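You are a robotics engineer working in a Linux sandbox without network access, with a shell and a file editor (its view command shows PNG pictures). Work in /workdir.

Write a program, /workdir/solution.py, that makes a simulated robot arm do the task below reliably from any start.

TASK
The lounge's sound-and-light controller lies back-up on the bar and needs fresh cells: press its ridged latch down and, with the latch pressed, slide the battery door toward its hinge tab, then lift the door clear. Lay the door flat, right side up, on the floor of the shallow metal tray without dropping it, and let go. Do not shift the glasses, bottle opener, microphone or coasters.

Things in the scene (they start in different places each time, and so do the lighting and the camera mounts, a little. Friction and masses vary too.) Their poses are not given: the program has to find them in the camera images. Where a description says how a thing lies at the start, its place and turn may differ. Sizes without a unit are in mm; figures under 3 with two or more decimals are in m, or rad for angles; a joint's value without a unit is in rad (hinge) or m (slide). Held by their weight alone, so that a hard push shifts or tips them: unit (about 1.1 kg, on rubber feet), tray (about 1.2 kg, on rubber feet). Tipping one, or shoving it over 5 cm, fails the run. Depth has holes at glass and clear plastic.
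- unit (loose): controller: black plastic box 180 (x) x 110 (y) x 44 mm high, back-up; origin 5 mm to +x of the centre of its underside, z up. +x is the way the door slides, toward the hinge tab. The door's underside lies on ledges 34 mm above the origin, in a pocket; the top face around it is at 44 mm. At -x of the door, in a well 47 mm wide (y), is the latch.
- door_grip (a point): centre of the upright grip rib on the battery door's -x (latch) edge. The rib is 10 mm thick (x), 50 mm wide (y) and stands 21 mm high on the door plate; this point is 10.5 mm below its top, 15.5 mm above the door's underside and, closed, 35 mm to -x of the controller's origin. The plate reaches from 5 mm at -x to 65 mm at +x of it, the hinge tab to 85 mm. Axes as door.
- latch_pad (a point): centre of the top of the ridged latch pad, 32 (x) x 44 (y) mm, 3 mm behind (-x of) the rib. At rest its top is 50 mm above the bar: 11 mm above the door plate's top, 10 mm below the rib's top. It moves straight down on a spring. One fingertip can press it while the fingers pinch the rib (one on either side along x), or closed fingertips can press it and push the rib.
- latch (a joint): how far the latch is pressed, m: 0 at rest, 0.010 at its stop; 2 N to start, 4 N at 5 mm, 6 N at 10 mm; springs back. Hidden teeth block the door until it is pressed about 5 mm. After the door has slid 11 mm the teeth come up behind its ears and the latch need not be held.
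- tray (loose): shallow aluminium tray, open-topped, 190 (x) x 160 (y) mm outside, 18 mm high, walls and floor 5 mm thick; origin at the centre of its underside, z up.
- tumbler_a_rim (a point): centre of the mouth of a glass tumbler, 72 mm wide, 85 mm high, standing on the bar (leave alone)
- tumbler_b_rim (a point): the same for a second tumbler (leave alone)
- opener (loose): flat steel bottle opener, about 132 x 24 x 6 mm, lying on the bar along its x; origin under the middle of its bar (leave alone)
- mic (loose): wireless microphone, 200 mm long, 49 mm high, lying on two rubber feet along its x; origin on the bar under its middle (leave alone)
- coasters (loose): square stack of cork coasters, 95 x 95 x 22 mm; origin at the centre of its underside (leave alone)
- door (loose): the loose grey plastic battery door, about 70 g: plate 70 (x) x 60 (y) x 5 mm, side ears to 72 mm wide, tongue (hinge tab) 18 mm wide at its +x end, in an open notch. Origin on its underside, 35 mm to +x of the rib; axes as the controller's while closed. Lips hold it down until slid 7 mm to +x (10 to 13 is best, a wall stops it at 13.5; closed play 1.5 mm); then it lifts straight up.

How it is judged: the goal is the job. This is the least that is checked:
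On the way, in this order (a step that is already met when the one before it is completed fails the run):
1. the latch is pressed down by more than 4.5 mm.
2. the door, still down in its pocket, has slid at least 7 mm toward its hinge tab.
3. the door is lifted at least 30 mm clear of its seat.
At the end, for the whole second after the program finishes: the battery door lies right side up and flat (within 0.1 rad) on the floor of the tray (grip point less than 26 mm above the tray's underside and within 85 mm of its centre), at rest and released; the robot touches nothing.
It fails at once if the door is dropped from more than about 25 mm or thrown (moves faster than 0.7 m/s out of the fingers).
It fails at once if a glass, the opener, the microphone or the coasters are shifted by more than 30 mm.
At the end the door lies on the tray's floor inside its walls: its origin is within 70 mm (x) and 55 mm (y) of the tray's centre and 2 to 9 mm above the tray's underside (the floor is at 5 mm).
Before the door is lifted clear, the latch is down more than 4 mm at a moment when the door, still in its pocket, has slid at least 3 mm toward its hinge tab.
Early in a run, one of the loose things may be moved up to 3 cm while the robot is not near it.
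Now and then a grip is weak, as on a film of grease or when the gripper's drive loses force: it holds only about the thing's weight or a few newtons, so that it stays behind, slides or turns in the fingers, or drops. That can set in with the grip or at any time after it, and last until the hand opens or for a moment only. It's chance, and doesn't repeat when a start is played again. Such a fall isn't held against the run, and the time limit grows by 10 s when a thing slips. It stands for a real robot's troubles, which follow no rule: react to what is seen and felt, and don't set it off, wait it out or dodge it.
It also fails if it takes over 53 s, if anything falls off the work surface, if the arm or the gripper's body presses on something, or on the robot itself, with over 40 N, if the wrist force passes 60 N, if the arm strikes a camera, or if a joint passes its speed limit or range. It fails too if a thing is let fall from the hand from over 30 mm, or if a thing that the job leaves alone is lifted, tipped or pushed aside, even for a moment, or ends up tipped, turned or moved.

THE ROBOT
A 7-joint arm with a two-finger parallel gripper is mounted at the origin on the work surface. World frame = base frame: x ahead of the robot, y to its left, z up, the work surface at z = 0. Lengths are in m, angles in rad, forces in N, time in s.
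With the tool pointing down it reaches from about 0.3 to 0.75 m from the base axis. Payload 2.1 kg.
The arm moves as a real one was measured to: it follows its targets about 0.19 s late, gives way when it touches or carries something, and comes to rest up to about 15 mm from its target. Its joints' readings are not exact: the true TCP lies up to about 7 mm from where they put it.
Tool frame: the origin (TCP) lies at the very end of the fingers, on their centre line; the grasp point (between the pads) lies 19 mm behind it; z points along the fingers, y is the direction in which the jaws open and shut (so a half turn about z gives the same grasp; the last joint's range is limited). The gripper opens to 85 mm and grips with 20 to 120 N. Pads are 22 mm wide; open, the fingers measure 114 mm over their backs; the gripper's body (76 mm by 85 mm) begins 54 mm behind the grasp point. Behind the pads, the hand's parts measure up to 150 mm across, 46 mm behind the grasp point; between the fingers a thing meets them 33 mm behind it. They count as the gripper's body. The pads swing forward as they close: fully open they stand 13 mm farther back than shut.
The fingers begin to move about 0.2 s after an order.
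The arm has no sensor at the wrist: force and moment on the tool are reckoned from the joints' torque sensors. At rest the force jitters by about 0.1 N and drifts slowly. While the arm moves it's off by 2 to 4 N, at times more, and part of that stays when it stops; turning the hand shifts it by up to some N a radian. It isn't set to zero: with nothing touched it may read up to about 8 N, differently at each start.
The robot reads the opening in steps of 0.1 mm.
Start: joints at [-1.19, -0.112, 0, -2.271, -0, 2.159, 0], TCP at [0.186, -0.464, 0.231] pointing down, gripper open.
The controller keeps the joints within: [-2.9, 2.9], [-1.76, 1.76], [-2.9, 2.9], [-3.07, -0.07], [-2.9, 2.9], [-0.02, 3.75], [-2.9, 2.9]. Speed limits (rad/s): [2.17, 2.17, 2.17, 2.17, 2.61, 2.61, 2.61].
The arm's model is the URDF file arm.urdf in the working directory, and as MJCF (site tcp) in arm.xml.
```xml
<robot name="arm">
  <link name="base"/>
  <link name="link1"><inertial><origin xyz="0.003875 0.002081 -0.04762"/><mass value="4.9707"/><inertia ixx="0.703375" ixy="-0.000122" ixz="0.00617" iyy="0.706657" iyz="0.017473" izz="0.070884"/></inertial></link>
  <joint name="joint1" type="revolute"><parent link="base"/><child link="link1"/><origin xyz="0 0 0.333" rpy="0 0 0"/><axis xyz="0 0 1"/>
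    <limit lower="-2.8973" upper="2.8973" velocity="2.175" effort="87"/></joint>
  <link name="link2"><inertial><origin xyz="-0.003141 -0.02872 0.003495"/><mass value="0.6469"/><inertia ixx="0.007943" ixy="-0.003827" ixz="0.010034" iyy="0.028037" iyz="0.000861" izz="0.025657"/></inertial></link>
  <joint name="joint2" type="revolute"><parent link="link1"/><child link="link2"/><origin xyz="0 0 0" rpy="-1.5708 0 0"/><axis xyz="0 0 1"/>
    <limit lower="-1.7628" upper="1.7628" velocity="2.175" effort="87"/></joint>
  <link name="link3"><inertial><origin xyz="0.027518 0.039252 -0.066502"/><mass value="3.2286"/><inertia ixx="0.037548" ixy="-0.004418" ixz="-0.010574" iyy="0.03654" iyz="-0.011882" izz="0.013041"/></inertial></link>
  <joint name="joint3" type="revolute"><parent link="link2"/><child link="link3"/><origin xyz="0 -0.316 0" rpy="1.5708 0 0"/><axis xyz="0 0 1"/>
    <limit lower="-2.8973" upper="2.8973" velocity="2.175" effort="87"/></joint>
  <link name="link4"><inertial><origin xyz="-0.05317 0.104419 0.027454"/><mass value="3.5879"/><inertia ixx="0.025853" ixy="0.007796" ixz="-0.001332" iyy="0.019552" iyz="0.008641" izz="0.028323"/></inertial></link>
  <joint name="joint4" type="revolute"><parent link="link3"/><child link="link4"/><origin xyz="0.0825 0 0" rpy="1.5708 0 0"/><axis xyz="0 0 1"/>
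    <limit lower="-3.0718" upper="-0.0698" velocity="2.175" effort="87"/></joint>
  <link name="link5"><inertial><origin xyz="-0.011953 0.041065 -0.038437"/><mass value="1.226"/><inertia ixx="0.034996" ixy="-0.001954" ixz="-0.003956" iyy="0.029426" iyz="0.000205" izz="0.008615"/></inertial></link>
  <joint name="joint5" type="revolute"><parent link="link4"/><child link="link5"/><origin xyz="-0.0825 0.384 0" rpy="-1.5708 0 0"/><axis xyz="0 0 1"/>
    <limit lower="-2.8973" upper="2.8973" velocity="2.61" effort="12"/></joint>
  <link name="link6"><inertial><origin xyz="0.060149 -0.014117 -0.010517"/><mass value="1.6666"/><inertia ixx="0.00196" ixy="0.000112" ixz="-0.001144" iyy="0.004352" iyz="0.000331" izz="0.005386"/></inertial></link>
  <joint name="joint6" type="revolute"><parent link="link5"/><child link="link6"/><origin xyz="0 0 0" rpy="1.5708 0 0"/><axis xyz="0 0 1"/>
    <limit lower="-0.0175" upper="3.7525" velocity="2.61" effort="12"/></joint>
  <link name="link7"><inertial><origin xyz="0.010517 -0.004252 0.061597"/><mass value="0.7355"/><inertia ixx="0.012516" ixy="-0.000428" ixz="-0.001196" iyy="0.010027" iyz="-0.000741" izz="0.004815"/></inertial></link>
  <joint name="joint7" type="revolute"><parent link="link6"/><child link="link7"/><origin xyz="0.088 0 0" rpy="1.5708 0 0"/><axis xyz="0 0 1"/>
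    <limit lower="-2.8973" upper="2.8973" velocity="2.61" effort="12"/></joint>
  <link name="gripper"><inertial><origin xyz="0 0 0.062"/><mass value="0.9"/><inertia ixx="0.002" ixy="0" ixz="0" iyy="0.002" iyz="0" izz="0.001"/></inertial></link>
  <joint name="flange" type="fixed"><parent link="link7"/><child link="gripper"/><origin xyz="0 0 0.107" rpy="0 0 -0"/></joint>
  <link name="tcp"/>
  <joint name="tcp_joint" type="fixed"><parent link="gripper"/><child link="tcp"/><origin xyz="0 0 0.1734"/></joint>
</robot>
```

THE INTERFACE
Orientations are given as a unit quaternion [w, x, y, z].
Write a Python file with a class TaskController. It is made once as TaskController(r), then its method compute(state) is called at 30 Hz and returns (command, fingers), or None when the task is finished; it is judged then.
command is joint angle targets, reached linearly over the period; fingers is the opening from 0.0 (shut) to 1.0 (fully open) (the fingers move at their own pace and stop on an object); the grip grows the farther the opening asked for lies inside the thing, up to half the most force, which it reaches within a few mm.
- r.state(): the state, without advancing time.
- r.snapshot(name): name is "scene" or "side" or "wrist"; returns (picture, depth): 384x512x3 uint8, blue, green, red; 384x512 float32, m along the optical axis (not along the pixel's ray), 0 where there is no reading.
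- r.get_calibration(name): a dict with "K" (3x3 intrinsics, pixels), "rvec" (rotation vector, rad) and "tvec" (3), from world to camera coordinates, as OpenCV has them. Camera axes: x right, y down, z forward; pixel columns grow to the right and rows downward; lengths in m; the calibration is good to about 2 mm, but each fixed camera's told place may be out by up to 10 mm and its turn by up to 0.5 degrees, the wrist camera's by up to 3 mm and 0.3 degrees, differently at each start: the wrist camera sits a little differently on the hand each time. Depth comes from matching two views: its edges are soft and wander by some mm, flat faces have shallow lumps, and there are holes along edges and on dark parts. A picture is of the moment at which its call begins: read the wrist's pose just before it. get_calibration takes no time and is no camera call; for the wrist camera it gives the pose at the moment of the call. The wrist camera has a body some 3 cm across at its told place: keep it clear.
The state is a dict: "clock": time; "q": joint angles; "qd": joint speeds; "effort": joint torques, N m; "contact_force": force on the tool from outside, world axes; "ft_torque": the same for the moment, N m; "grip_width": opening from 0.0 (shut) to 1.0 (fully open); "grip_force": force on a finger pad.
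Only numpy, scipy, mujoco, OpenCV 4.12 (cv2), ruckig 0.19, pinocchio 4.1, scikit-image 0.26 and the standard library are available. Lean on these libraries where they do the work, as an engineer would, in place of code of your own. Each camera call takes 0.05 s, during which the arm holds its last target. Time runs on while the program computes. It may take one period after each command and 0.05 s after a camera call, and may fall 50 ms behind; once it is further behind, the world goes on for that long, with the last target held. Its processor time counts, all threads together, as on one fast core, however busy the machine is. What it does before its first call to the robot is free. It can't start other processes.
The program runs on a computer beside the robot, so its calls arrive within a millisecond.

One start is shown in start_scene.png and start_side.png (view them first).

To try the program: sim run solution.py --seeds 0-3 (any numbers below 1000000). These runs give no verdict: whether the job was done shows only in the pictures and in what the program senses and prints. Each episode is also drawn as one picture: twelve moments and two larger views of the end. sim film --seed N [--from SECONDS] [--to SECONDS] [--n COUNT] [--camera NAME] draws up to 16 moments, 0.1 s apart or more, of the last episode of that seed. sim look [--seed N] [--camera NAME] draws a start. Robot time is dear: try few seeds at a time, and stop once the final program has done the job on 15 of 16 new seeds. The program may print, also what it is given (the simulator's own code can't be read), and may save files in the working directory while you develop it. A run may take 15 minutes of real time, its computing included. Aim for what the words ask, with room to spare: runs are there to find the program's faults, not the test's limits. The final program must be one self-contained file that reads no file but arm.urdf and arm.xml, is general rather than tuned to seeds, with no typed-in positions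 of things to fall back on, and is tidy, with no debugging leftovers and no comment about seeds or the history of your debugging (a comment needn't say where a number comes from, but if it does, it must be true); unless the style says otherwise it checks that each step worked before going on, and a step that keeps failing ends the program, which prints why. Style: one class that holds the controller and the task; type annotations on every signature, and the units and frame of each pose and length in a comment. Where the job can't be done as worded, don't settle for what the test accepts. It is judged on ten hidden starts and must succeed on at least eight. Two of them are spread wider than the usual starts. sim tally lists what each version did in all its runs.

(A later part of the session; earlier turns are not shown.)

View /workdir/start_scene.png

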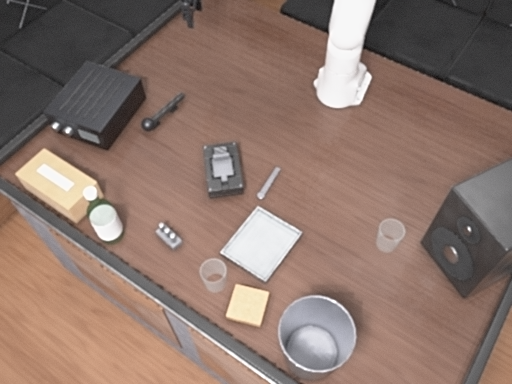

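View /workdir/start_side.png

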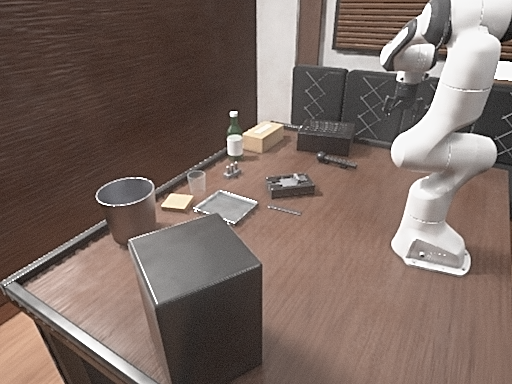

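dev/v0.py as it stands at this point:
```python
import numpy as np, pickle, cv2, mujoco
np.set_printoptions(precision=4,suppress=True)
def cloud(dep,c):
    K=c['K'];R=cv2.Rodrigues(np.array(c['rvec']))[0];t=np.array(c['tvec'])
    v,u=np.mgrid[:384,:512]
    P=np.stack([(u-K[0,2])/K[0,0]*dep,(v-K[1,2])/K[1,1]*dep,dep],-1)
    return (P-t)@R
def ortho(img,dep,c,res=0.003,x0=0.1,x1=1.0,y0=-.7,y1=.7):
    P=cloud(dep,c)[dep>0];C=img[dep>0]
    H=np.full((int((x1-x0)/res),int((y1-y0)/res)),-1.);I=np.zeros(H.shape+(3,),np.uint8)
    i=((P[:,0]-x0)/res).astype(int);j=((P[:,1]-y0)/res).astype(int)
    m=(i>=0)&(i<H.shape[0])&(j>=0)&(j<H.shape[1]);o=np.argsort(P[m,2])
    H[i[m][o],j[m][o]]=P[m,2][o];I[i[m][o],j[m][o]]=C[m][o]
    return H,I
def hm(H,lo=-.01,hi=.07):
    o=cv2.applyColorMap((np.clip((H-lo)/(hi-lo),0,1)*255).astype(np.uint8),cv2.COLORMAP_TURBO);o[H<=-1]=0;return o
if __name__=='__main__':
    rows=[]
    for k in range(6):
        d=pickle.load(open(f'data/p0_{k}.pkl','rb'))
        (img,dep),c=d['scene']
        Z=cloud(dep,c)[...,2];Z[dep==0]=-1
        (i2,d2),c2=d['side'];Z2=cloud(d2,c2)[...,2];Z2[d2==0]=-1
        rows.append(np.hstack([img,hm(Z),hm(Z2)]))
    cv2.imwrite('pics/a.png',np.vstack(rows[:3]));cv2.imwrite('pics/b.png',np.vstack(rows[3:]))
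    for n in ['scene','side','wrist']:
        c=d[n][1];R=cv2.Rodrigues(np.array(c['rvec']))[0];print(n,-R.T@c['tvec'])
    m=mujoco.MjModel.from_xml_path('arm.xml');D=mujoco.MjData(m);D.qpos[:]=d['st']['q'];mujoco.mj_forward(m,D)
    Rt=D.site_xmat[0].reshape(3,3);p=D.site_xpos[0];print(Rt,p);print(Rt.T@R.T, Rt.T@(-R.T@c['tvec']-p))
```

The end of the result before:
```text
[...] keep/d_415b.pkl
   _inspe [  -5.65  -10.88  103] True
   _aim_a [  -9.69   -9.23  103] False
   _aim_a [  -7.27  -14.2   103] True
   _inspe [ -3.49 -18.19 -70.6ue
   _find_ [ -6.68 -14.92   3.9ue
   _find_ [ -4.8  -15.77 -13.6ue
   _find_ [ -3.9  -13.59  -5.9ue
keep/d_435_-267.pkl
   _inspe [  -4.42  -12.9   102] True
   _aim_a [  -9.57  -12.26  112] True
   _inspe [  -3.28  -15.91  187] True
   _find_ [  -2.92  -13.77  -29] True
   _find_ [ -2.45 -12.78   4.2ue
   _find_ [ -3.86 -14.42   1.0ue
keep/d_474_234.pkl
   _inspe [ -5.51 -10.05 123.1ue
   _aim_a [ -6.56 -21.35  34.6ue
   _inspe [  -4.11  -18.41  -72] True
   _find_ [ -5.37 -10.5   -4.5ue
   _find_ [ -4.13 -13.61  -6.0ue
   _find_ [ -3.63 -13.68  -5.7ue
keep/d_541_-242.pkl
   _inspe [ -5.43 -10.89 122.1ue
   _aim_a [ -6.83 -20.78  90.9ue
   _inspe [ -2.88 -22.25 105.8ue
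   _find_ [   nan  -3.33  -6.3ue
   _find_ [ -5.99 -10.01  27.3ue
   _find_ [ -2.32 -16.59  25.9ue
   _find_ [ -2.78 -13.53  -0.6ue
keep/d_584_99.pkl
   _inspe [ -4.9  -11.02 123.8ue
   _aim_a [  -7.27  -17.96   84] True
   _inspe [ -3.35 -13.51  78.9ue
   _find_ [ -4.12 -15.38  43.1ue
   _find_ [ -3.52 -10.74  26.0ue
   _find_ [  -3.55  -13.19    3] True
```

```bash
cd /workdir; awk 'length>110' solution.py; sed -n 1,66p solution.py | head -70; sed -n '/def _pose_over_tray/,$p' solution.py
```

```text
"""Unlatch the controller's battery door, lift it out and lay it in the tray.

The shut fingertips press the latch and, keeping it down, push the rib until the door has slid
free. The hand then makes a quarter turn, pinches the rib and carries the door to the tray. The
scene camera gives rough places; every contact is aimed and checked with the wrist camera.

Units are m, rad, N and s. "World" is the base frame as the joint readings give it. A "frame" is a
4x4 transform (m) from a thing's axes to world. A "pose" is [x, y, z, tilt_x, tilt_y, yaw] in world
(m, rad): the TCP's place, the tool's lean from straight down as a rotation vector, and the
unwrapped heading of the tool's x axis. Points and directions are in world unless said otherwise.
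"""
from collections import deque, namedtuple
from typing import Any, Callable, Generator, Optional, Sequence

import cv2
import mujoco
import numpy as np
from ruckig import ControlInterface, InputParameter, OutputParameter, Result, Ruckig
from scipy.spatial.transform import Rotation
from scipy.stats import theilslopes

Array = np.ndarray
Step = Generator[None, None, Any]  # yields once per control period
BoxSum = Callable[[float, float, float, float], Array]  # of x0, x1, y0, y1: m, in a thing's axes
# A camera view: points (N x 3, m) in the bar frame, the redness of each, and the bar frame, whose
# z = 0 is the bar's top as this view shows it.
View = namedtuple("View", ["points", "redness", "bar"])

PERIOD = 1 / 30  # s
ATTEMPTS = 3
Z_AXIS = np.array([0.0, 0.0, 1.0])

# A model of the arm's own servo: springs and dampers at the joints and the flange, dry friction.
JOINT_STIFFNESS = np.array([40, 30, 50, 25, 35, 25, 10.0])  # N m/rad
JOINT_DAMPING = np.array([5, 7.5, 6.2, 6.2, 3.7, 2.5, 1.2])  # N m s/rad
FLANGE_STIFFNESS = np.array([540, 540, 540, 20, 20, 20.0])  # N/m, N m/rad
FLANGE_DAMPING = np.array([46, 46, 46, 2.5, 2.5, 2.5])  # N s/m, N m s/rad
JOINT_FRICTION = np.array([0.8, 1.18, 0.52, 0.71, 0.65, 0.78, 0.41])  # N m
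JOINT_SHARES = np.array([1, 1, 0.1, 1, 0.5, 1, 1])  # how readily the inverse kinematics moves each
WRIST_RANGE = 2.5  # rad, the part of the last joint's range that is used

TRAVEL, CARRY, APPROACH, FEEL = 0.40, 0.28, 0.06, 0.015  # m/s, TCP speeds
JOINT_SPEED = 1.3  # rad/s

# Hand, m, in the tool frame
FULL_OPENING = 0.085
RIB_OPENING = 0.023  # passes the rib and fits between the rib and the latch
PAD_HALF_WIDTH = 0.011  # along x

# Controller, m, in the unit frame: origin under the centre of the box, x toward the hinge tab
UNIT_HALF = (0.090, 0.055)
UNIT_TOP = 0.044
SEAT_Z = 0.034
CLOSED_RIB_X = -0.030
LATCH_TOP, LATCH_TRAVEL = 0.050, 0.010
SLIDE_GOAL, SLIDE_FREE = 0.012, 0.009

# Door, m, in the door frame: origin on the underside below the rib's centre, x toward the tab
PLATE_TOP, RIB_TOP, RIB_HALF_THICKNESS = 0.005, 0.026, 0.005
DOOR_OUTLINE = np.array([[x, y, 0.0] for x in (-0.005, 0.065) for y in (-0.036, 0.036)]
                        + [[0.085, 0.0, 0.0]])
DOOR_MIDDLE = (0.035, 0.0, 0.0)
PINCH_Z = 0.009  # height of the fingertips when they hold the rib

# Tray, m, in the tray frame: origin under its centre, x along its long side
TRAY_HALF = (0.095, 0.080)
    def _pose_over_tray(self, yaw: float, height: float) -> Array:
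        """The pose that holds the door level, its underside `height` m above the tray's."""
        hanging = self._orientation(np.r_[np.zeros(5), yaw]) @ self.grip[:3, :3]  # door's axes
        up = self.bar[:3, 2] + np.clip(Z_AXIS - hanging[:, 2], -0.15, 0.15)
        pose = self._pose(np.zeros(3), up, yaw)
        side = np.sign(hanging[:, 0] @ self.tray[:3, 0])
        rib = self._apply(self.tray, [-side * RIB_OFF_CENTRE, 0.0, height])
        pose[:3] = rib - self._orientation(pose) @ self.grip[:3, 3]
        return pose

    def _nearest_yaw(self, frame: Array, offset: float) -> float:
        """The handiest yaw (rad) that lays the tool's x along `frame`'s x turned by `offset`."""
        azimuth = np.arctan2(frame[1, 3], frame[0, 3])
        yaws = self._heading(frame) + offset + np.pi * np.arange(-3, 4)
        yaws = yaws[np.abs(yaws - azimuth) < WRIST_RANGE]
        return float(yaws[np.argmin(np.abs(yaws - self.pose[5]) + 0.7 * np.abs(yaws - azimuth))])

    # ---------------------------------------------------------------- perception

    def _survey(self) -> None:
        """Find the controller, the tray and the tall things, roughly, with the scene camera."""
        calibration = self.robot.get_calibration("scene")
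        picture, depth = self.robot.snapshot("scene")
        rows, columns = np.nonzero(depth)
        eye, rays = self._rays(calibration, rows, columns)
        view = self._level(eye + rays * depth[rows, columns, None], picture[rows, columns], 0.008)
        height = view.points[:, 2]
        raised = (height > 0.028) & (height < 0.075)
        low = np.abs(height - 0.008) < 0.018
        pale = low * np.clip(1 - view.redness / np.median(view.redness[low]), 0, 1)
        workspace, yaws = np.array([0.5, 0.0, 0.0]), np.arange(0, np.pi, np.pi / 36)  # m, rad
        score, unit = self._search(view, [raised], workspace, 0.48, 0.005, yaws, self._unit_score)
        if score < 0.4:
            raise RuntimeError("the scene camera does not show the controller")
        _, tray = self._search(view, [pale, np.clip(height, -0.02, 0.025), np.abs(height) > 0.04],
                               workspace, 0.48, 0.005, yaws, self._distant_tray_score)
        self.unit, self.tray = (self._frame([*frame[:2, 3], 0.0], self._heading(frame))
                                for frame in (unit, tray))

        # Glasses show as wide holes in the depth; each hole pixel is placed at half their height.
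        holes = cv2.morphologyEx((depth == 0).astype(np.uint8), cv2.MORPH_OPEN, np.ones((7, 7)))
        eye, rays = self._rays(calibration, *np.nonzero(holes))
        glass = eye + rays * (GLASS_HEIGHT / 2 - eye[2]) / rays[:, 2:]
        glass[:, 2] = GLASS_HEIGHT
        tall = view.points[(height > 0.09) & (height < 0.2)]
        self.obstacles = np.vstack([glass, tall])

    def _look(self, calibrate: bool = False) -> View:
        """Take a wrist view; if asked, first measure the camera's error on the shut fingertips."""
        calibration = self.robot.get_calibration("wrist")
        picture, depth = self.robot.snapshot("wrist")
        rows, columns = (2 * index for index in np.nonzero(depth[::2, ::2]))
        eye, rays = self._rays(calibration, rows, columns)
        points = eye + rays * depth[rows, columns, None]
        if calibrate:
            x, y, z = self._apply(np.linalg.inv(self.tool), points).T  # m, tool frame
            tips = (np.abs(x + 0.008) < 0.008) & (np.abs(y) < 0.02) & (np.abs(z + 0.02) < 0.01)
            if tips.sum() > 50:
                middle = np.percentile(y[tips], [5, 95]).mean()
                edge = np.median(x[tips & (np.abs(y - middle) < 0.005)])
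                self.camera_error[:2] = np.clip([edge + PAD_HALF_WIDTH, middle], -0.008, 0.008)
        view = self._level(points - self.tool[:3, :3] @ self.camera_error, picture[rows, columns], 0.002)
        self.bar = view.bar
        return view

    def _level(self, points: Array, colours: Array, roughness: float) -> View:
        """Fit the bar's plane to its wood-coloured points (scatter `roughness`, m); make a view."""
        blue, _, red = colours.astype(np.float32).T
        redness = (red - blue) / (red + 10)
        low = (np.abs(points[:, 2]) < 0.035) & (np.linalg.norm(points[:, :2], axis=1) < 0.9)
        if low.sum() < 500:
            raise RuntimeError("the camera does not show the bar")
        wood = points[low & (redness >= np.percentile(redness[low], 80) / 2)][::4]
        bar = self._fit_plane(wood, roughness)
        return View(self._apply(np.linalg.inv(bar), points), redness, bar)

    def _locate_unit(self, view: View) -> Optional[Array]:
        """The controller's frame from the outline of its top, near where it was last seen."""
        height = view.points[:, 2]
        yaws = self._heading(self.unit) + np.arange(-0.42, 0.43, 0.06)
        score, rough = self._search(view, [(height > 0.028) & (height < 0.075)], self.unit[:3, 3],
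                                    0.06, 0.004, yaws, self._unit_score)
        if score < 0.5:
            return None
        local = self._apply(np.linalg.inv(rough) @ view.bar, view.points)  # m, rough unit frame
        top = local[(np.abs(local[:, 2] - UNIT_TOP) < 0.004)
                    & (np.abs(local[:, :2]) < np.array(UNIT_HALF) + 0.008).all(axis=1)]
        if len(top) < 500:
            return None
        yaw = (np.radians(cv2.minAreaRect(top[:, :2].astype(np.float32))[2]) + np.pi / 4) % (np.pi / 2)
        turn = self._frame(yaw=yaw - np.pi / 4)
        first, last = np.percentile(top @ turn[:3, :3], [0.5, 99.5], axis=0)[:, :2]
        if np.abs((last - first) / 2 - UNIT_HALF).max() > 0.004:
            return None
        return rough @ turn @ self._frame([*(first + last) / 2, 0.0])

    def _locate_door(self, view: View, near: Array, reach: float) -> Optional[Array]:
        """The frame of the door lying right side up within `reach` m of the point `near`."""
        view = view._replace(points=view.points[view.points[:, 2] < 0.085], redness=None)
        height = view.points[:, 2]
        score, rough = self._search(view, [height, height ** 2], near, reach, 0.003,
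                                    np.arange(0, 2 * np.pi, np.pi / 30), self._door_score)
        if score < -0.016:
            return None
        x, y, z = self._apply(np.linalg.inv(rough) @ view.bar, view.points).T  # m
        rib_top = self._apply(rough, [0.0, 0.0, np.median(z[(np.abs(x) < 0.004) & (np.abs(y) < 0.02)])])
        on_plate = (np.abs(x - 0.028) < 0.015) & (np.abs(y) < 0.018)
        rough = rough @ self._fit_plane(np.column_stack([x, y, z])[on_plate], 0.0015)
        rough[:3, 3] = rib_top - RIB_TOP * rough[:3, 2]
        door = self._fit_plate(view, rough, 0.008)
        return None if door is None else self._fit_rib(view, door)

    def _fit_rib(self, view: View, rough: Array) -> Optional[Array]:
        """Correct a rough door frame's place and heading from the top of the rib."""
        local = self._apply(np.linalg.inv(rough) @ view.bar, view.points)  # m, rough door frame
        top = local[(np.abs(local - [0.0, 0.0, RIB_TOP]) < [0.018, 0.033, 0.005]).all(axis=1)]
        # Only the edge that faces the plate is sure to have nothing else at its height.
        slices = [top[np.abs(top[:, 1] - y) < 0.003] for y in np.arange(-0.02, 0.021, 0.004)]
        edge = np.array([part[np.argmax(part[:, 0])] for part in slices if len(part) > 3])
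        if len(edge) < 7:
            return None
        slope, offset = theilslopes(edge[:, 0], edge[:, 1], method="joint")[:2]
        rib = top[np.abs(top[:, 0] - slope * top[:, 1] - offset + RIB_HALF_THICKNESS) < 0.007]
        turn = self._frame(yaw=-np.arctan(np.polyfit(rib[:, 1], rib[:, 0], 1)[0]))
        first, last = np.percentile(rib @ turn[:3, :3], [4, 96], axis=0)[:, :2]
        size = [*(last - first), np.median(rib[:, 2])]  # m
        if (np.abs(np.subtract(size, [0.009, 0.046, RIB_TOP])) > [0.005, 0.013, 0.003]).any():
            return None
        return rough @ turn @ self._frame([*(first + last) / 2, 0.0])

    def _fit_plate(self, view: View, rough: Array, tolerance: float) -> Optional[Array]:
        """Correct a rough door frame's height and tilt from the plate, if within `tolerance` m."""
        local = self._apply(np.linalg.inv(rough) @ view.bar, view.points)  # m, rough door frame
        plate = local[(np.abs(local - [0.039, 0.0, PLATE_TOP]) < [0.018, 0.021, tolerance]).all(axis=1)]
        if len(plate) < 60:
            return None
        return rough @ self._fit_plane(plate, 0.0015) @ self._frame([0.0, 0.0, -PLATE_TOP])

    def _locate_tray(self, view: View, near: Array, reach: float = 0.075) -> Optional[Array]:
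        """The tray's frame, within `reach` m of the point `near`, from what is seen of its rim."""
        view = view._replace(points=view.points[view.points[:, 2] < 0.035], redness=None)
        rim = (view.points[:, 2] > 0.009) & (view.points[:, 2] < 0.023)
        score, tray = self._search(view, [rim], near, reach, 0.003,
                                   np.arange(0, np.pi, np.pi / 72), self._rim_score)
        return tray if score > 0.2 else None

    def _search(self, view: View, features: Sequence[Array], centre: Array, reach: float, cell: float,
                yaws: Array, score: Callable[[BoxSum], Array]) -> tuple[float, Array]:
        """The best score and frame on the bar within `reach` m of the point `centre`.

        The points' features are averaged in a top-down grid of `cell` m. For each yaw, `score` rates
        every place at once from box sums: the area seen (m^2), then each feature's integral.
        """
        origin = np.r_[self._apply(np.linalg.inv(view.bar), centre)[:2], 0.0]  # m, bar frame
        span, margin = round(reach / cell), round(0.15 / cell)
        half = span + margin
        size = 2 * half + 1
        index = np.rint((view.points[:, :2] - origin[:2]) / cell).astype(int) + half
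        inside = ((index >= 0) & (index < size)).all(axis=1)
        flat = index[inside, 1] * size + index[inside, 0]
        count = np.bincount(flat, minlength=size ** 2)
        layers = [count > 0] + [np.bincount(flat, feature[inside], size ** 2) / np.maximum(count, 1)
                                for feature in features]
        grid = np.stack(layers, axis=-1).reshape(size, size, -1).astype(np.float32) * cell ** 2

        def box(x0: float, x1: float, y0: float, y1: float) -> Array:
            left, right, near, far = (slice(margin + shift, margin + shift + 2 * span + 1) for shift
                                      in np.rint(np.array([x0, x1, y0, y1]) / cell).astype(int))
            return sums[far, right] - sums[far, left] - sums[near, right] + sums[near, left]

        best = (-np.inf, np.eye(4))
        for yaw in yaws:
            turn = cv2.getRotationMatrix2D((half, half), float(np.degrees(yaw)), 1.0)
            turn[:, 2] -= 0.5  # box edges lie between cells
            sums = cv2.integral(cv2.warpAffine(grid, turn, (size, size)))
            rating = score(box)
            row, column = np.unravel_index(np.argmax(rating), rating.shape)
            if rating[row, column] > best[0]:
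                place = self._frame([(column - span) * cell, (row - span) * cell, 0.0])
                best = (float(rating[row, column]), view.bar @ self._frame(origin, yaw) @ place)
        return best

    @staticmethod
    def _band(box: BoxSum, half: tuple[float, float], inner: Optional[float], outer: float) -> Array:
        """Box sums per area between two outlines grown by `inner` and `outer` m from a rectangle.

        The rectangle has the half sizes `half` (m); with no `inner`, the band is filled.
        """
        def within(grow: float) -> tuple[Array, float]:
            a, b = half[0] + grow, half[1] + grow
            return box(-a, a, -b, b), 4 * a * b

        sums, area = within(outer)
        hole_sums, hole_area = (0.0, 0.0) if inner is None else within(inner)
        return np.moveaxis((sums - hole_sums) / (area - hole_area), -1, 0)

    def _unit_score(self, box: BoxSum) -> Array:
        """Rate a controller by the raised share of its footprint less that of its surroundings."""
        return self._band(box, UNIT_HALF, None, 0.0)[1] - self._band(box, UNIT_HALF, 0.0, 0.02)[1]

    def _distant_tray_score(self, box: BoxSum) -> Array:
        """Rate a tray by being paler than the wood around it, rimmed, and free of tall things."""
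        _, pale, _, tall = self._band(box, TRAY_HALF, None, 0.005)
        rim, floor, around = (self._band(box, TRAY_HALF, *band)
                              for band in ((-0.01, 0.0), (-0.035, -0.015), (0.005, 0.025)))
        rim_z, floor_z, around_z = (band[2] / np.maximum(band[0], 0.5) for band in (rim, floor, around))
        return pale - around[1] + 60 * (rim_z - np.maximum(floor_z, around_z)) - 3 * tall

    def _rim_score(self, box: BoxSum) -> Array:
        """Rate a tray by the share of its rim that is seen at rim height, less that seen otherwise."""
        seen, rim = self._band(box, TRAY_HALF, -TRAY_WALL, 0.001)
        beside = sum(self._band(box, TRAY_HALF, *band)[1] for band in ((-0.017, -TRAY_WALL), (0.001, 0.012)))
        return 1.5 * rim - 0.5 * seen - 0.4 * beside

    @staticmethod
    def _door_score(box: BoxSum) -> Array:
        """Rate a door by how little (m, negated) the heights differ from a rib on a sloping plate."""
        def patch(x0: float, x1: float, y0: float, y1: float) -> tuple[Array, Array, Array]:
            area, first, second = np.moveaxis(box(x0, x1, y0, y1), -1, 0)
            mean = first / (area + 1e-9)
            return mean, second / (area + 1e-9) - mean ** 2, area < 0.3 * (x1 - x0) * (y1 - y0)

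        rib, rib_variance, rib_unseen = patch(-0.003, 0.003, -0.021, 0.021)
        plate, plate_variance, plate_unseen = patch(0.012, 0.048, -0.021, 0.021)
        far, _, far_unseen = patch(0.030, 0.048, -0.021, 0.021)
        left, _, left_unseen = patch(0.012, 0.048, 0.0, 0.021)
        slope_x, slope_y = (far - plate) / 0.009, (left - plate) / 0.0105
        rib_variance -= (0.042 * slope_y) ** 2 / 12
        plate_variance -= ((0.036 * slope_x) ** 2 + (0.042 * slope_y) ** 2) / 12
        step = (RIB_TOP - PLATE_TOP) * np.sqrt(1 + slope_x ** 2 + slope_y ** 2)
        misfit = np.abs(rib - (plate - 0.030 * slope_x) - step)
        misfit += np.sqrt(np.abs(rib_variance)) + 2 * np.sqrt(np.abs(plate_variance))
        for x0, x1, y0, y1 in ((-0.018, -0.009, -0.021, 0.021), (-0.003, 0.003, 0.030, 0.039),
                               (-0.003, 0.003, -0.039, -0.030)):
            ceiling = rib + np.maximum(slope_y * (y0 + y1) / 2, 0) - 0.008
            misfit += np.maximum(patch(x0, x1, y0, y1)[0] - ceiling, 0)
        for y0, y1 in ((0.033, 0.045), (-0.045, -0.033)):  # unlike a floor, the plate ends at its sides
            beside, variance, _ = patch(0.012, 0.048, y0, y1)
            offset = np.sqrt((beside - plate - slope_y * (y0 + y1) / 2) ** 2 + np.abs(variance))
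            misfit += 1.5 * np.maximum(0.003 - offset, 0)
        return -misfit - (rib_unseen | plate_unseen | far_unseen | left_unseen)

    @staticmethod
    def _rays(calibration: dict[str, Array], rows: Array, columns: Array) -> tuple[Array, Array]:
        """The camera's place (m) and the pixels' rays, each scaled to 1 m along the optical axis."""
        to_camera = cv2.Rodrigues(np.asarray(calibration["rvec"], float))[0]
        pixels = np.column_stack([columns, rows, np.ones(len(rows))])
        return -to_camera.T @ calibration["tvec"], pixels @ (np.linalg.inv(calibration["K"]).T @ to_camera)

    @staticmethod
    def _fit_plane(points: Array, roughness: float) -> Array:
        """The transform that lays z = 0 on most of `points` (m), ignoring those off by `roughness` m."""
        design = np.column_stack([points[:, :2], np.ones(len(points))])
        residual = points[:, 2] - np.median(points[:, 2])
        for _ in range(5):
            keep = np.abs(residual) <= max(roughness, 1.5 * np.median(np.abs(residual)))
            slope_x, slope_y, level = fit = np.linalg.lstsq(design[keep], points[keep, 2], rcond=None)[0]
            residual = points[:, 2] - design @ fit
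        plane = np.eye(4)
        plane[:3, :3] = Rotation.align_vectors([-slope_x, -slope_y, 1.0], Z_AXIS)[0].as_matrix()
        plane[2, 3] = level
        return plane

    # ---------------------------------------------------------------- motion

    def _hover(self, point: Array, yaw: float, height: float) -> Step:
        """Hold the TCP at z = `height` m where the camera sees `point` clear of the fingers."""
        lead = 0.056 - 0.14 * height  # m, along the tool's x
        place = np.r_[point[:2] + lead * np.array([np.cos(yaw), np.sin(yaw)]), height]
        yield from self._move(self._pose(place, Z_AXIS, yaw), TRAVEL)
        yield from self._wait(0.25)

    def _move(self, goal: Array, speed: float, until: Optional[Callable[[], bool]] = None) -> Step:
        """Go straight to the pose `goal` at `speed` m/s; brake and return True once `until` holds."""
        start, change = self.pose.copy(), goal - self.pose
        joints = [self.references[-1]]
        for share in np.linspace(0, 1, 13)[1:]:
            joints.append(self._inverse(start + share * change, joints[-1]))
        length = max(np.linalg.norm(change[:3]), 1e-4)  # m
        angle = max(12 * np.abs(np.diff(joints, axis=0)).max(), 1e-4)  # rad, at the steepest stretch
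        planner, path, progress = Ruckig(1, PERIOD), InputParameter(1), OutputParameter(1)
        path.current_position, path.target_position = [0.0], [1.0]
        path.max_velocity = [min(speed / length, JOINT_SPEED / angle)]
        path.max_acceleration = [min(0.9 / length, 3.5 / angle)]
        path.max_jerk = [min(5.0 / length, 20.0 / angle)]
        result, stopped = Result.Working, False
        while result == Result.Working:
            if until is not None and not stopped and until():
                path.control_interface, stopped = ControlInterface.Velocity, True
            result = planner.update(path, progress)
            progress.pass_to_input(path)
            self.pose = start + progress.new_position[0] * change
            yield
        return stopped

    @staticmethod
    def _wait(duration: float) -> Step:
        """Hold the pose for `duration` s."""
        for _ in range(round(duration / PERIOD)):
            yield

    def _settle(self) -> Step:
        """Come to rest on the pose, out of contact, and take the force's zero there."""
        yield from self._wait(0.2)
        for _ in range(round(0.8 / PERIOD)):
            if np.linalg.norm(self.tool[:3, 3] - self.pose[:3]) < 0.001:
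                break
            yield
        self.force_zero = self.state["contact_force"].copy()
        self.free_integral = self.integral.copy()

    def _force(self) -> Array:
        """Force on the tool since the last zeroing: N, world."""
        return self.state["contact_force"] - self.force_zero

    def _blocked(self, direction: Array, force: float, periods: int = 6) -> Callable[[], bool]:
        """A test of whether the TCP has stalled for `periods` against `force` N along `direction`."""
        travel: deque[float] = deque(maxlen=periods)  # m

        def test() -> bool:
            travel.append(self.tool[:3, 3] @ direction)
            resistance = -self._force() @ direction
            stalled = len(travel) == periods and travel[-1] - travel[0] < 0.0001 * periods
            return resistance > force + 8.0 or (resistance > force and stalled)
        return test

    def _relax(self, push: Optional[Array] = None) -> None:
        """Accept the TCP's present place and drop any wound-up force, keeping `push` (N, world)."""
        self.pose[:3] = self.tool[:3, 3]
        self.references.extend([self._inverse(self.pose, self.references[-1])] * self.references.maxlen)
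        self.integral = self.free_integral.copy()
        self.friction_side = np.zeros(7)
        self.push = np.zeros(3) if push is None else push

    def _track(self) -> Array:
        """Joint targets (rad) that make the soft, sticky arm follow the pose asked for."""
        self.references.append(self._inverse(self.pose, self.references[-1]))
        due, _, before, now, after = self.references  # `due` allows for the servo's delay
        velocity = (after - before) / (2 * PERIOD)
        acceleration = (after - 2 * now + before) / PERIOD ** 2
        error = due - self.state["q"]
        excess = error - np.clip(error, -0.0003, 0.0003)
        self.friction_side = np.clip(self.friction_side + (velocity + 2 * excess) * PERIOD / 0.001, -1, 1)
        self.integral += 2.5 * PERIOD * np.clip(excess, -0.005, 0.005)

        self.data.qpos[:] = self.state["q"]
        mujoco.mj_forward(self.model, self.data)
        flange, tip, inertial = np.zeros((6, 7)), np.zeros((3, 7)), np.zeros(7)
        mujoco.mj_jacBody(self.model, self.data, flange[:3], flange[3:], self.flange_body)
        mujoco.mj_jacSite(self.model, self.data, tip, None, self.tcp_site)
        mujoco.mj_mulM(self.model, self.data, inertial, acceleration)
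        stiffness = np.diag(JOINT_STIFFNESS) + flange.T * FLANGE_STIFFNESS @ flange
        damping = np.diag(JOINT_DAMPING) + flange.T * FLANGE_DAMPING @ flange
        torque = inertial + damping @ velocity + 0.9 * JOINT_FRICTION * self.friction_side + self.push @ tip
        target = now + self.integral + 0.7 * error + np.linalg.solve(stiffness, torque)
        return np.clip(target, self.model.jnt_range[:, 0] + 0.05, self.model.jnt_range[:, 1] - 0.05)

    # ---------------------------------------------------------------- geometry

    def _forward(self, joints: Array) -> Array:
        """The TCP's frame at `joints` (rad)."""
        self.data.qpos[:] = joints
        mujoco.mj_kinematics(self.model, self.data)
        mujoco.mj_comPos(self.model, self.data)
        frame = self._frame(self.data.site("tcp").xpos)
        frame[:3, :3] = self.data.site("tcp").xmat.reshape(3, 3)
        return frame

    def _inverse(self, pose: Array, guess: Array) -> Array:
        """Joint angles (rad) near `guess` for `pose`."""
        joints, jacobian, goal = guess.copy(), np.zeros((6, 7)), self._orientation(pose)
        for _ in range(10):
            frame = self._forward(joints)
            turn = Rotation.from_matrix(goal @ frame[:3, :3].T).as_rotvec()
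            error = np.r_[pose[:3] - frame[:3, 3], turn]
            if np.abs(error).max() < 1e-6:
                break
            mujoco.mj_jacSite(self.model, self.data, jacobian[:3], jacobian[3:], self.tcp_site)
            weighted = jacobian * JOINT_SHARES
            joints += np.linalg.solve(weighted @ jacobian.T, error) @ weighted
        low, high = self.model.jnt_range.T
        if np.abs(error).max() > 1e-4 or (joints < low + 0.06).any() or (joints > high - 0.06).any():
            raise RuntimeError("a pose that the task needs is out of the arm's reach")
        return joints

    def _shifted(self, offset: Array) -> Array:
        """The pose asked for, moved by `offset` (m, world)."""
        return self.pose + np.r_[offset, 0.0, 0.0, 0.0]

    @staticmethod
    def _pose(point: Array, up: Array, yaw: float) -> Array:
        """The pose with the TCP at `point` (m) and the fingers pointing against the direction `up`."""
        return np.r_[point, Rotation.align_vectors(up, Z_AXIS)[0].as_rotvec()[:2], yaw]

    @staticmethod
    def _orientation(pose: Array) -> Array:
        """The tool's axes in world (3x3) at `pose`."""
        lean = Rotation.from_rotvec([pose[3], pose[4], 0.0])
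        return (lean * Rotation.from_euler("ZX", [pose[5], np.pi])).as_matrix()

    @staticmethod
    def _frame(place: Sequence[float] = (0.0, 0.0, 0.0), yaw: float = 0.0) -> Array:
        """The transform that turns by `yaw` (rad) about z and then shifts by `place` (m)."""
        frame = np.eye(4)
        frame[:2, :2] = [[np.cos(yaw), -np.sin(yaw)], [np.sin(yaw), np.cos(yaw)]]
        frame[:3, 3] = place
        return frame

    @staticmethod
    def _heading(frame: Array) -> float:
        """The direction of a frame's x axis about the world's z, rad."""
        return float(np.arctan2(frame[1, 0], frame[0, 0]))

    @staticmethod
    def _apply(transform: Array, points: Any) -> Array:
        """One point or rows of points (m) carried through a 4x4 transform."""
        return np.asarray(points) @ transform[:3, :3].T + transform[:3, 3]
```

```bash
cd /workdir; sim run solution.py --seeds 2000-2015 | grep -v "printed:" | sed 's/peaks (.*limit)//'
```

```text
seed 2000: ran (27.54 s, 0.28 s of it while the program computed)
  : {'wrist_N': 12.86, 'joint_speed': 0.5}
    The door lies in the tray after 26.1 s.
seed 2001: ran (28.87 s, 0.28 s of it while the program computed)
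  : {'wrist_N': 12.0, 'joint_speed': 0.51}
    The grip is weak; gripping again.
    The door lies in the tray after 27.4 s.
seed 2002: ran (29.57 s, 0.31 s of it while the program computed)
  : {'wrist_N': 13.84, 'joint_speed': 0.5}
    The door lies in the tray after 28.1 s.
seed 2003: ran (28.36 s, 0.29 s of it while the program computed)
  : {'wrist_N': 12.04, 'joint_speed': 0.51}
    The door lies in the tray after 26.9 s.
seed 2004: ran (28.74 s, 0.24 s of it while the program computed)
  : {'wrist_N': 11.87, 'joint_speed': 0.5}
    The door lies in the tray after 27.3 s.
seed 2005: ran (27.78 s, 0.25 s of it while the program computed)
  : {'wrist_N': 14.25, 'joint_speed': 0.5}
    The door lies in the tray after 26.3 s.
seed 2006: ran (28.17 s, 0.23 s of it while the program computed)
  : {'wrist_N': 13.79, 'joint_speed': 0.5}
    The door lies in the tray after 26.7 s.
seed 2007: ran (27.97 s, 0.28 s of it while the program computed)
  : {'wrist_N': 12.9, 'joint_speed': 0.51}
    The door lies in the tray after 26.5 s.
seed 2008: ran (28.02 s, 0.26 s of it while the program computed)
  : {'wrist_N': 13.58, 'joint_speed': 0.5}
    The door lies in the tray after 26.6 s.
seed 2009: ran (26.72 s, 0.26 s of it while the program computed)
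  : {'wrist_N': 14.26, 'joint_speed': 0.5}
    The door lies in the tray after 25.3 s.
seed 2010: ran (27.51 s, 0.24 s of it while the program computed)
  : {'wrist_N': 12.1, 'joint_speed': 0.5}
    The door lies in the tray after 26.1 s.
seed 2011: ran (28.62 s, 0.25 s of it while the program computed)
  : {'wrist_N': 12.93, 'joint_speed': 0.51}
    The grip is weak; gripping again.
    The door lies in the tray after 27.2 s.
seed 2012: ran (28.47 s, 0.24 s of it while the program computed)
  : {'wrist_N': 14.49, 'joint_speed': 0.5}
    The door lies in the tray after 27.0 s.
seed 2013: ran (27.52 s, 0.26 s of it while the program computed)
  : {'wrist_N': 12.03, 'joint_speed': 0.51}
    The door lies in the tray after 26.1 s.
seed 2014: ran (27.29 s, 0.26 s of it while the program computed)
  : {'wrist_N': 13.22, 'joint_speed': 0.5}
    The door lies in the tray after 25.9 s.
seed 2015: ran (28.9 s, 0.27 s of it while the program computed)
  : {'wrist_N': 13.2, 'joint_speed': 0.51}
    The grip is weak; gripping again.
    The door lies in the tray after 27.5 s.
seed 2000 drawn, picture: /workdir/pics/film_80_2000.png
seed 2001 drawn, picture: /workdir/pics/film_80_2001.png
seed 2002 drawn, picture: /workdir/pics/film_80_2002.png
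seed 2003 drawn, picture: /workdir/pics/film_80_2003.png
seed 2004 drawn, picture: /workdir/pics/film_80_2004.png
seed 2005 drawn, picture: /workdir/pics/film_80_2005.png
seed 2006 drawn, picture: /workdir/pics/film_80_2006.png
seed 2007 drawn, picture: /workdir/pics/film_80_2007.png
seed 2008 drawn, picture: /workdir/pics/film_80_2008.png
seed 2009 drawn, picture: /workdir/pics/film_80_2009.png
seed 2010 drawn, picture: /workdir/pics/film_80_2010.png
seed 2011 drawn, picture: /workdir/pics/film_80_2011.png
seed 2012 drawn, picture: /workdir/pics/film_80_2012.png
seed 2013 drawn, picture: /workdir/pics/film_80_2013.png
seed 2014 drawn, picture: /workdir/pics/film_80_2014.png
seed 2015 drawn, picture: /workdir/pics/film_80_2015.png
16 run
```

```bash
cd /workdir; python - <<'E'
import cv2,numpy as np
a=[];b=[]
for k in range(2000,2016):
    i=cv2.imread(f'pics/film_80_{k}.png');a.append(cv2.putText(cv2.resize(i[675:,:600],(400,300)),str(k),(5,290),0,.8,(0,255,255),2))
    f,l=i[:225,:300],i[450:675,900:];d=cv2.absdiff(f,l).max(2);o=l.copy();o[d>35]=(0,0,255);b.append(cv2.resize(np.hstack([f,o])[20:],None,fx=.85,fy=.85) if 0 else cv2.resize(o[20:215,20:280],None,fx=1.8,fy=1.8))
g=lambda v:np.vstack([np.hstack(v[j:j+4]) for j in range(0,16,4)])
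cv2.imwrite('pics/a.png',g(a));cv2.imwrite('pics/b.png',g(b))
E
sim tally solution.py | tail -12
```

View /workdir/pics/a.png

View /workdir/pics/b.png

```text
version 1, dev/probe0.py: 6 runs, on seeds 0-5; peak wrist force 0 N, highest fall 0 mm, largest shift of a thing to be left alone 0 mm
version 2, dev/probe1.py: 3 runs, on seeds 0-2; peak wrist force 2 N, highest fall 0 mm, largest shift of a thing to be left alone 0 mm
version 3, dev/debug.py: 1 runs, on seeds 0; peak wrist force 13 N, highest fall 0 mm, largest shift of a thing to be left alone 0 mm
version 4, dev/debug.py: 5 runs, on seeds 3-7; peak wrist force 14 N, highest fall 0 mm, largest shift of a thing to be left alone 0 mm
version 5, dev/debug.py: 2 runs, on seeds 3-4; peak wrist force 13 N, highest fall 0 mm, largest shift of a thing to be left alone 0 mm
version 6, dev/debug.py: 5 runs, on seeds 3-7; peak wrist force 14 N, highest fall 52 mm, largest shift of a thing to be left alone 1 mm
version 7, dev/debug.py: 5 runs, on seeds 3-7; peak wrist force 14 N, highest fall 54 mm, largest shift of a thing to be left alone 0 mm
version 8, dev/probe2.py: 24 runs, on seeds 100-123; peak wrist force 0 N, highest fall 0 mm, largest shift of a thing to be left alone 0 mm
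version 9, dev/debug.py: 4 runs, on seeds 3-4,6-7; peak wrist force 15 N, highest fall 30 mm, largest shift of a thing to be left alone 0 mm
version 10, dev/debug.py: 1 runs, on seeds 7; peak wrist force 15 N, highest fall 20 mm, largest shift of a thing to be left alone 0 mm
version 11, solution.py: 8 runs, on seeds 1000-1007; peak wrist force 15 N, highest fall 0 mm, largest shift of a thing to be left alone 0 mm
version 12, solution.py as it stands: 16 runs, on seeds 2000-2015; peak wrist force 14 N, highest fall 0 mm, largest shift of a thing to be left alone 0 mm
```

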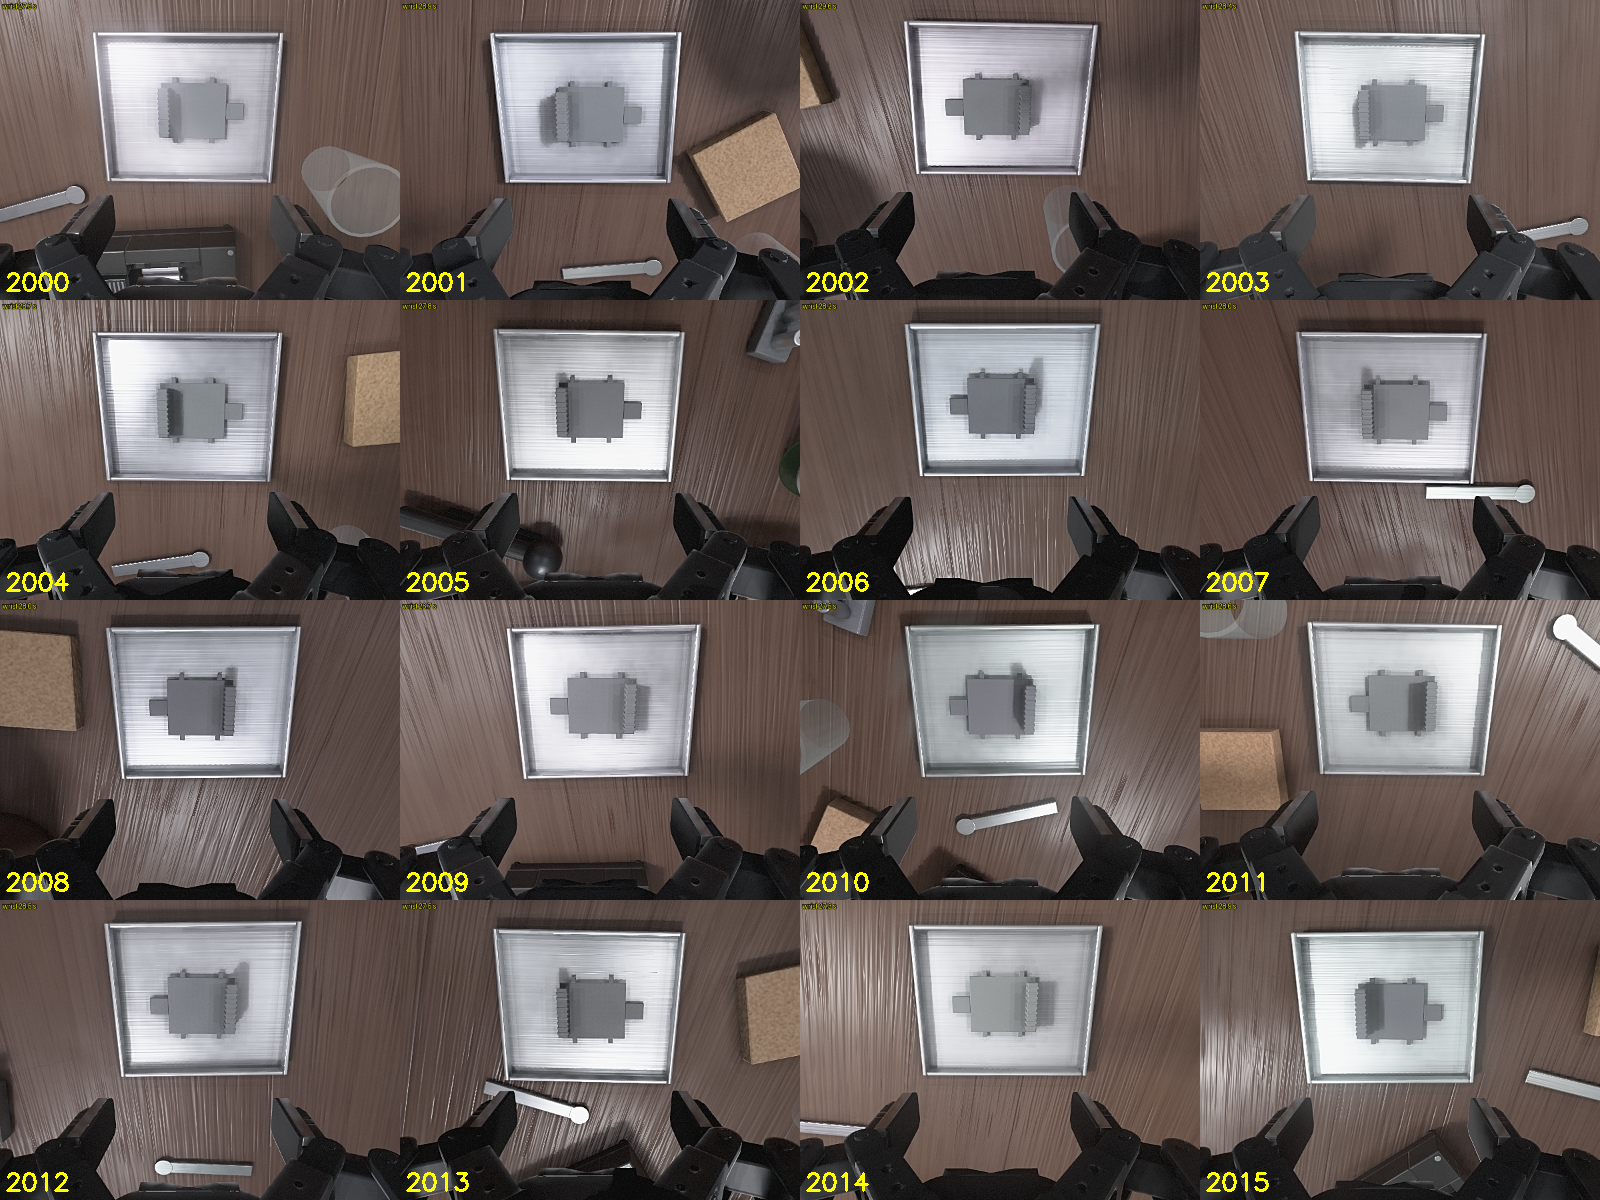

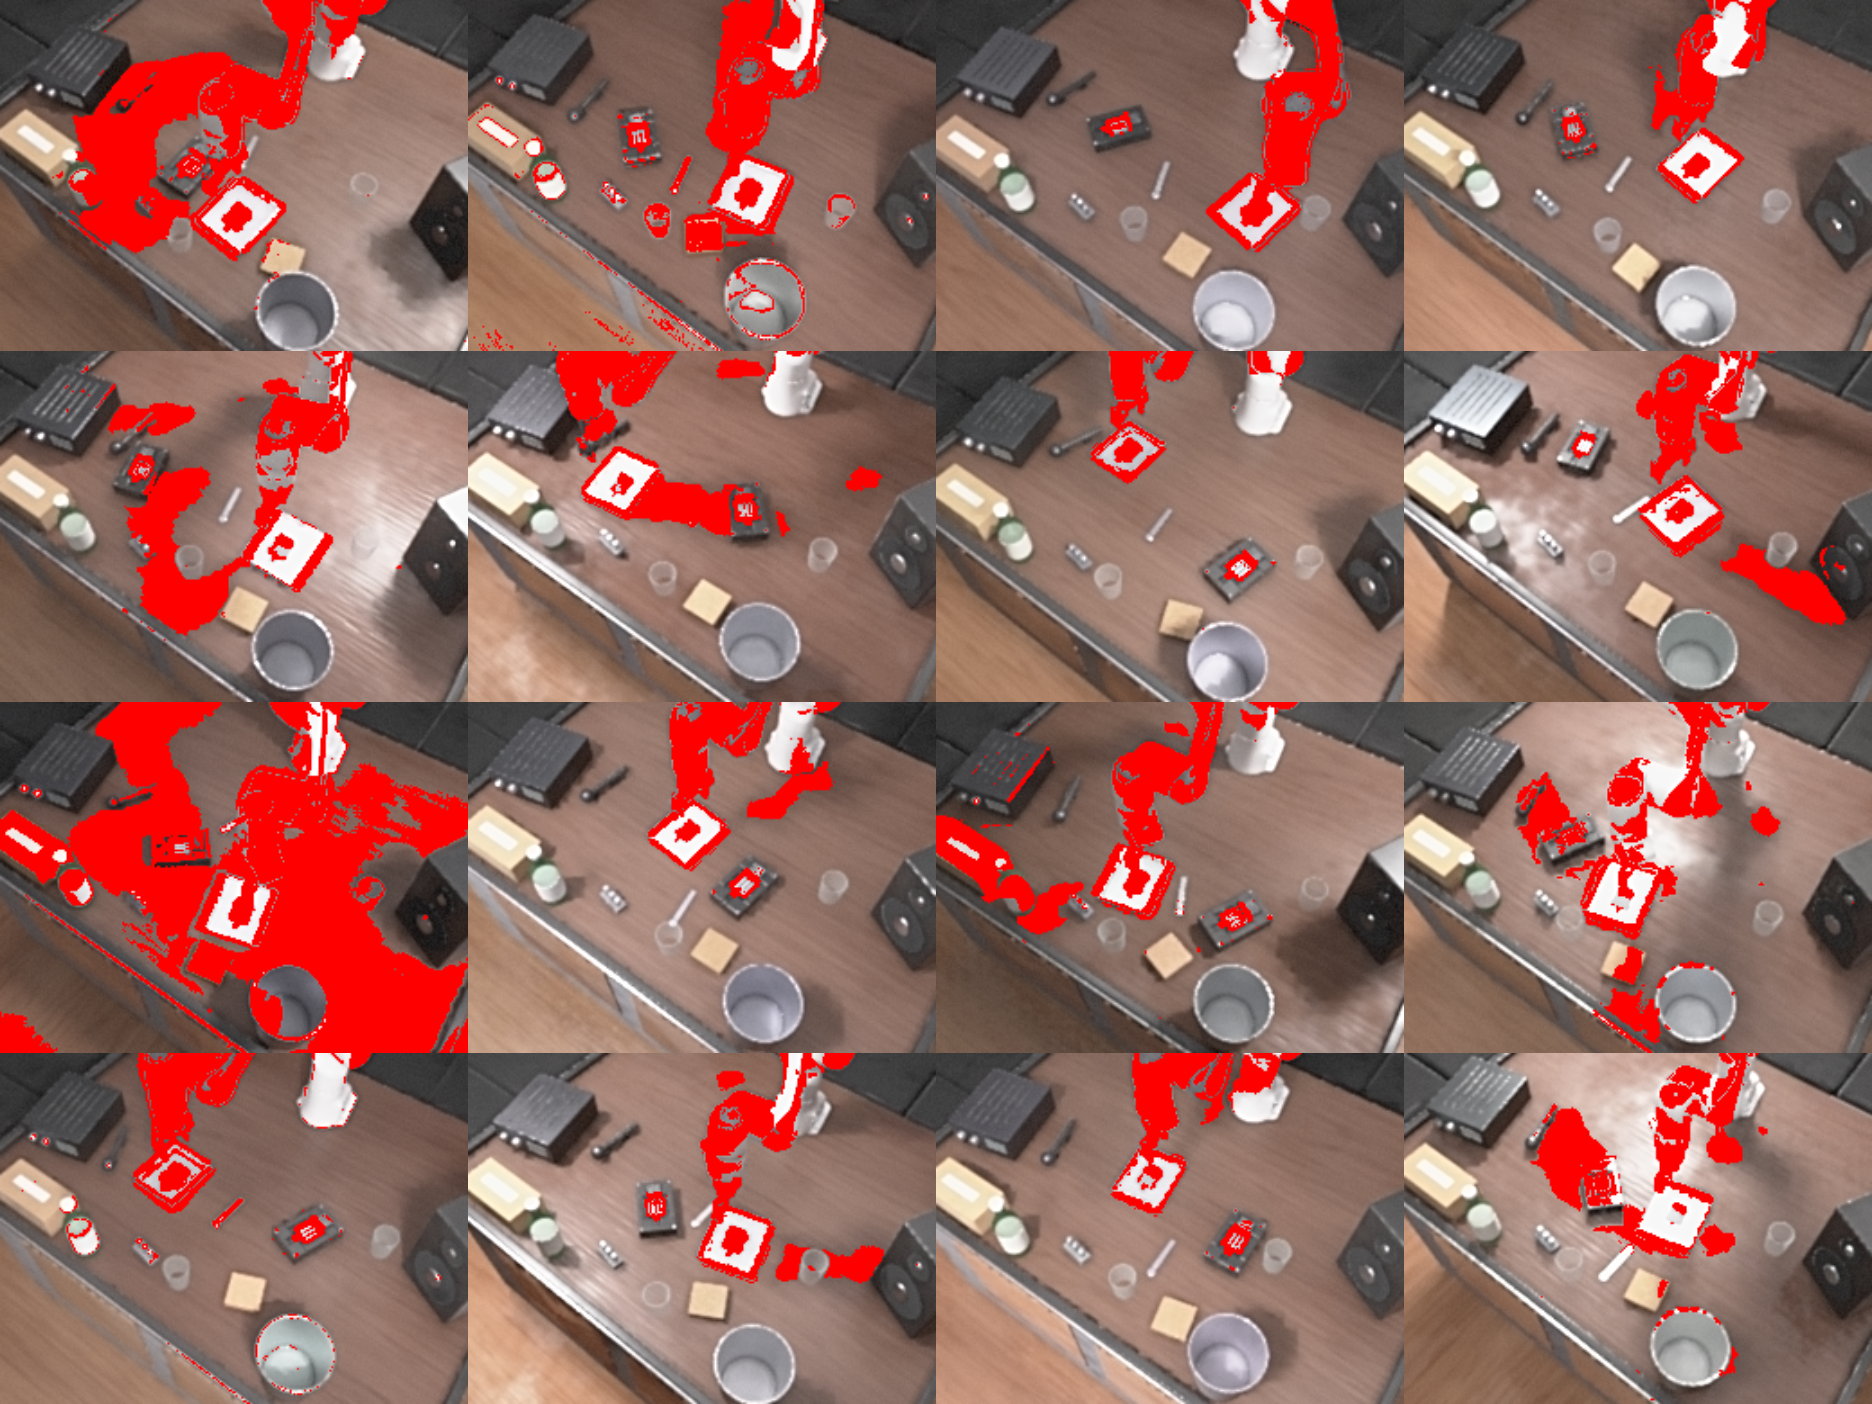

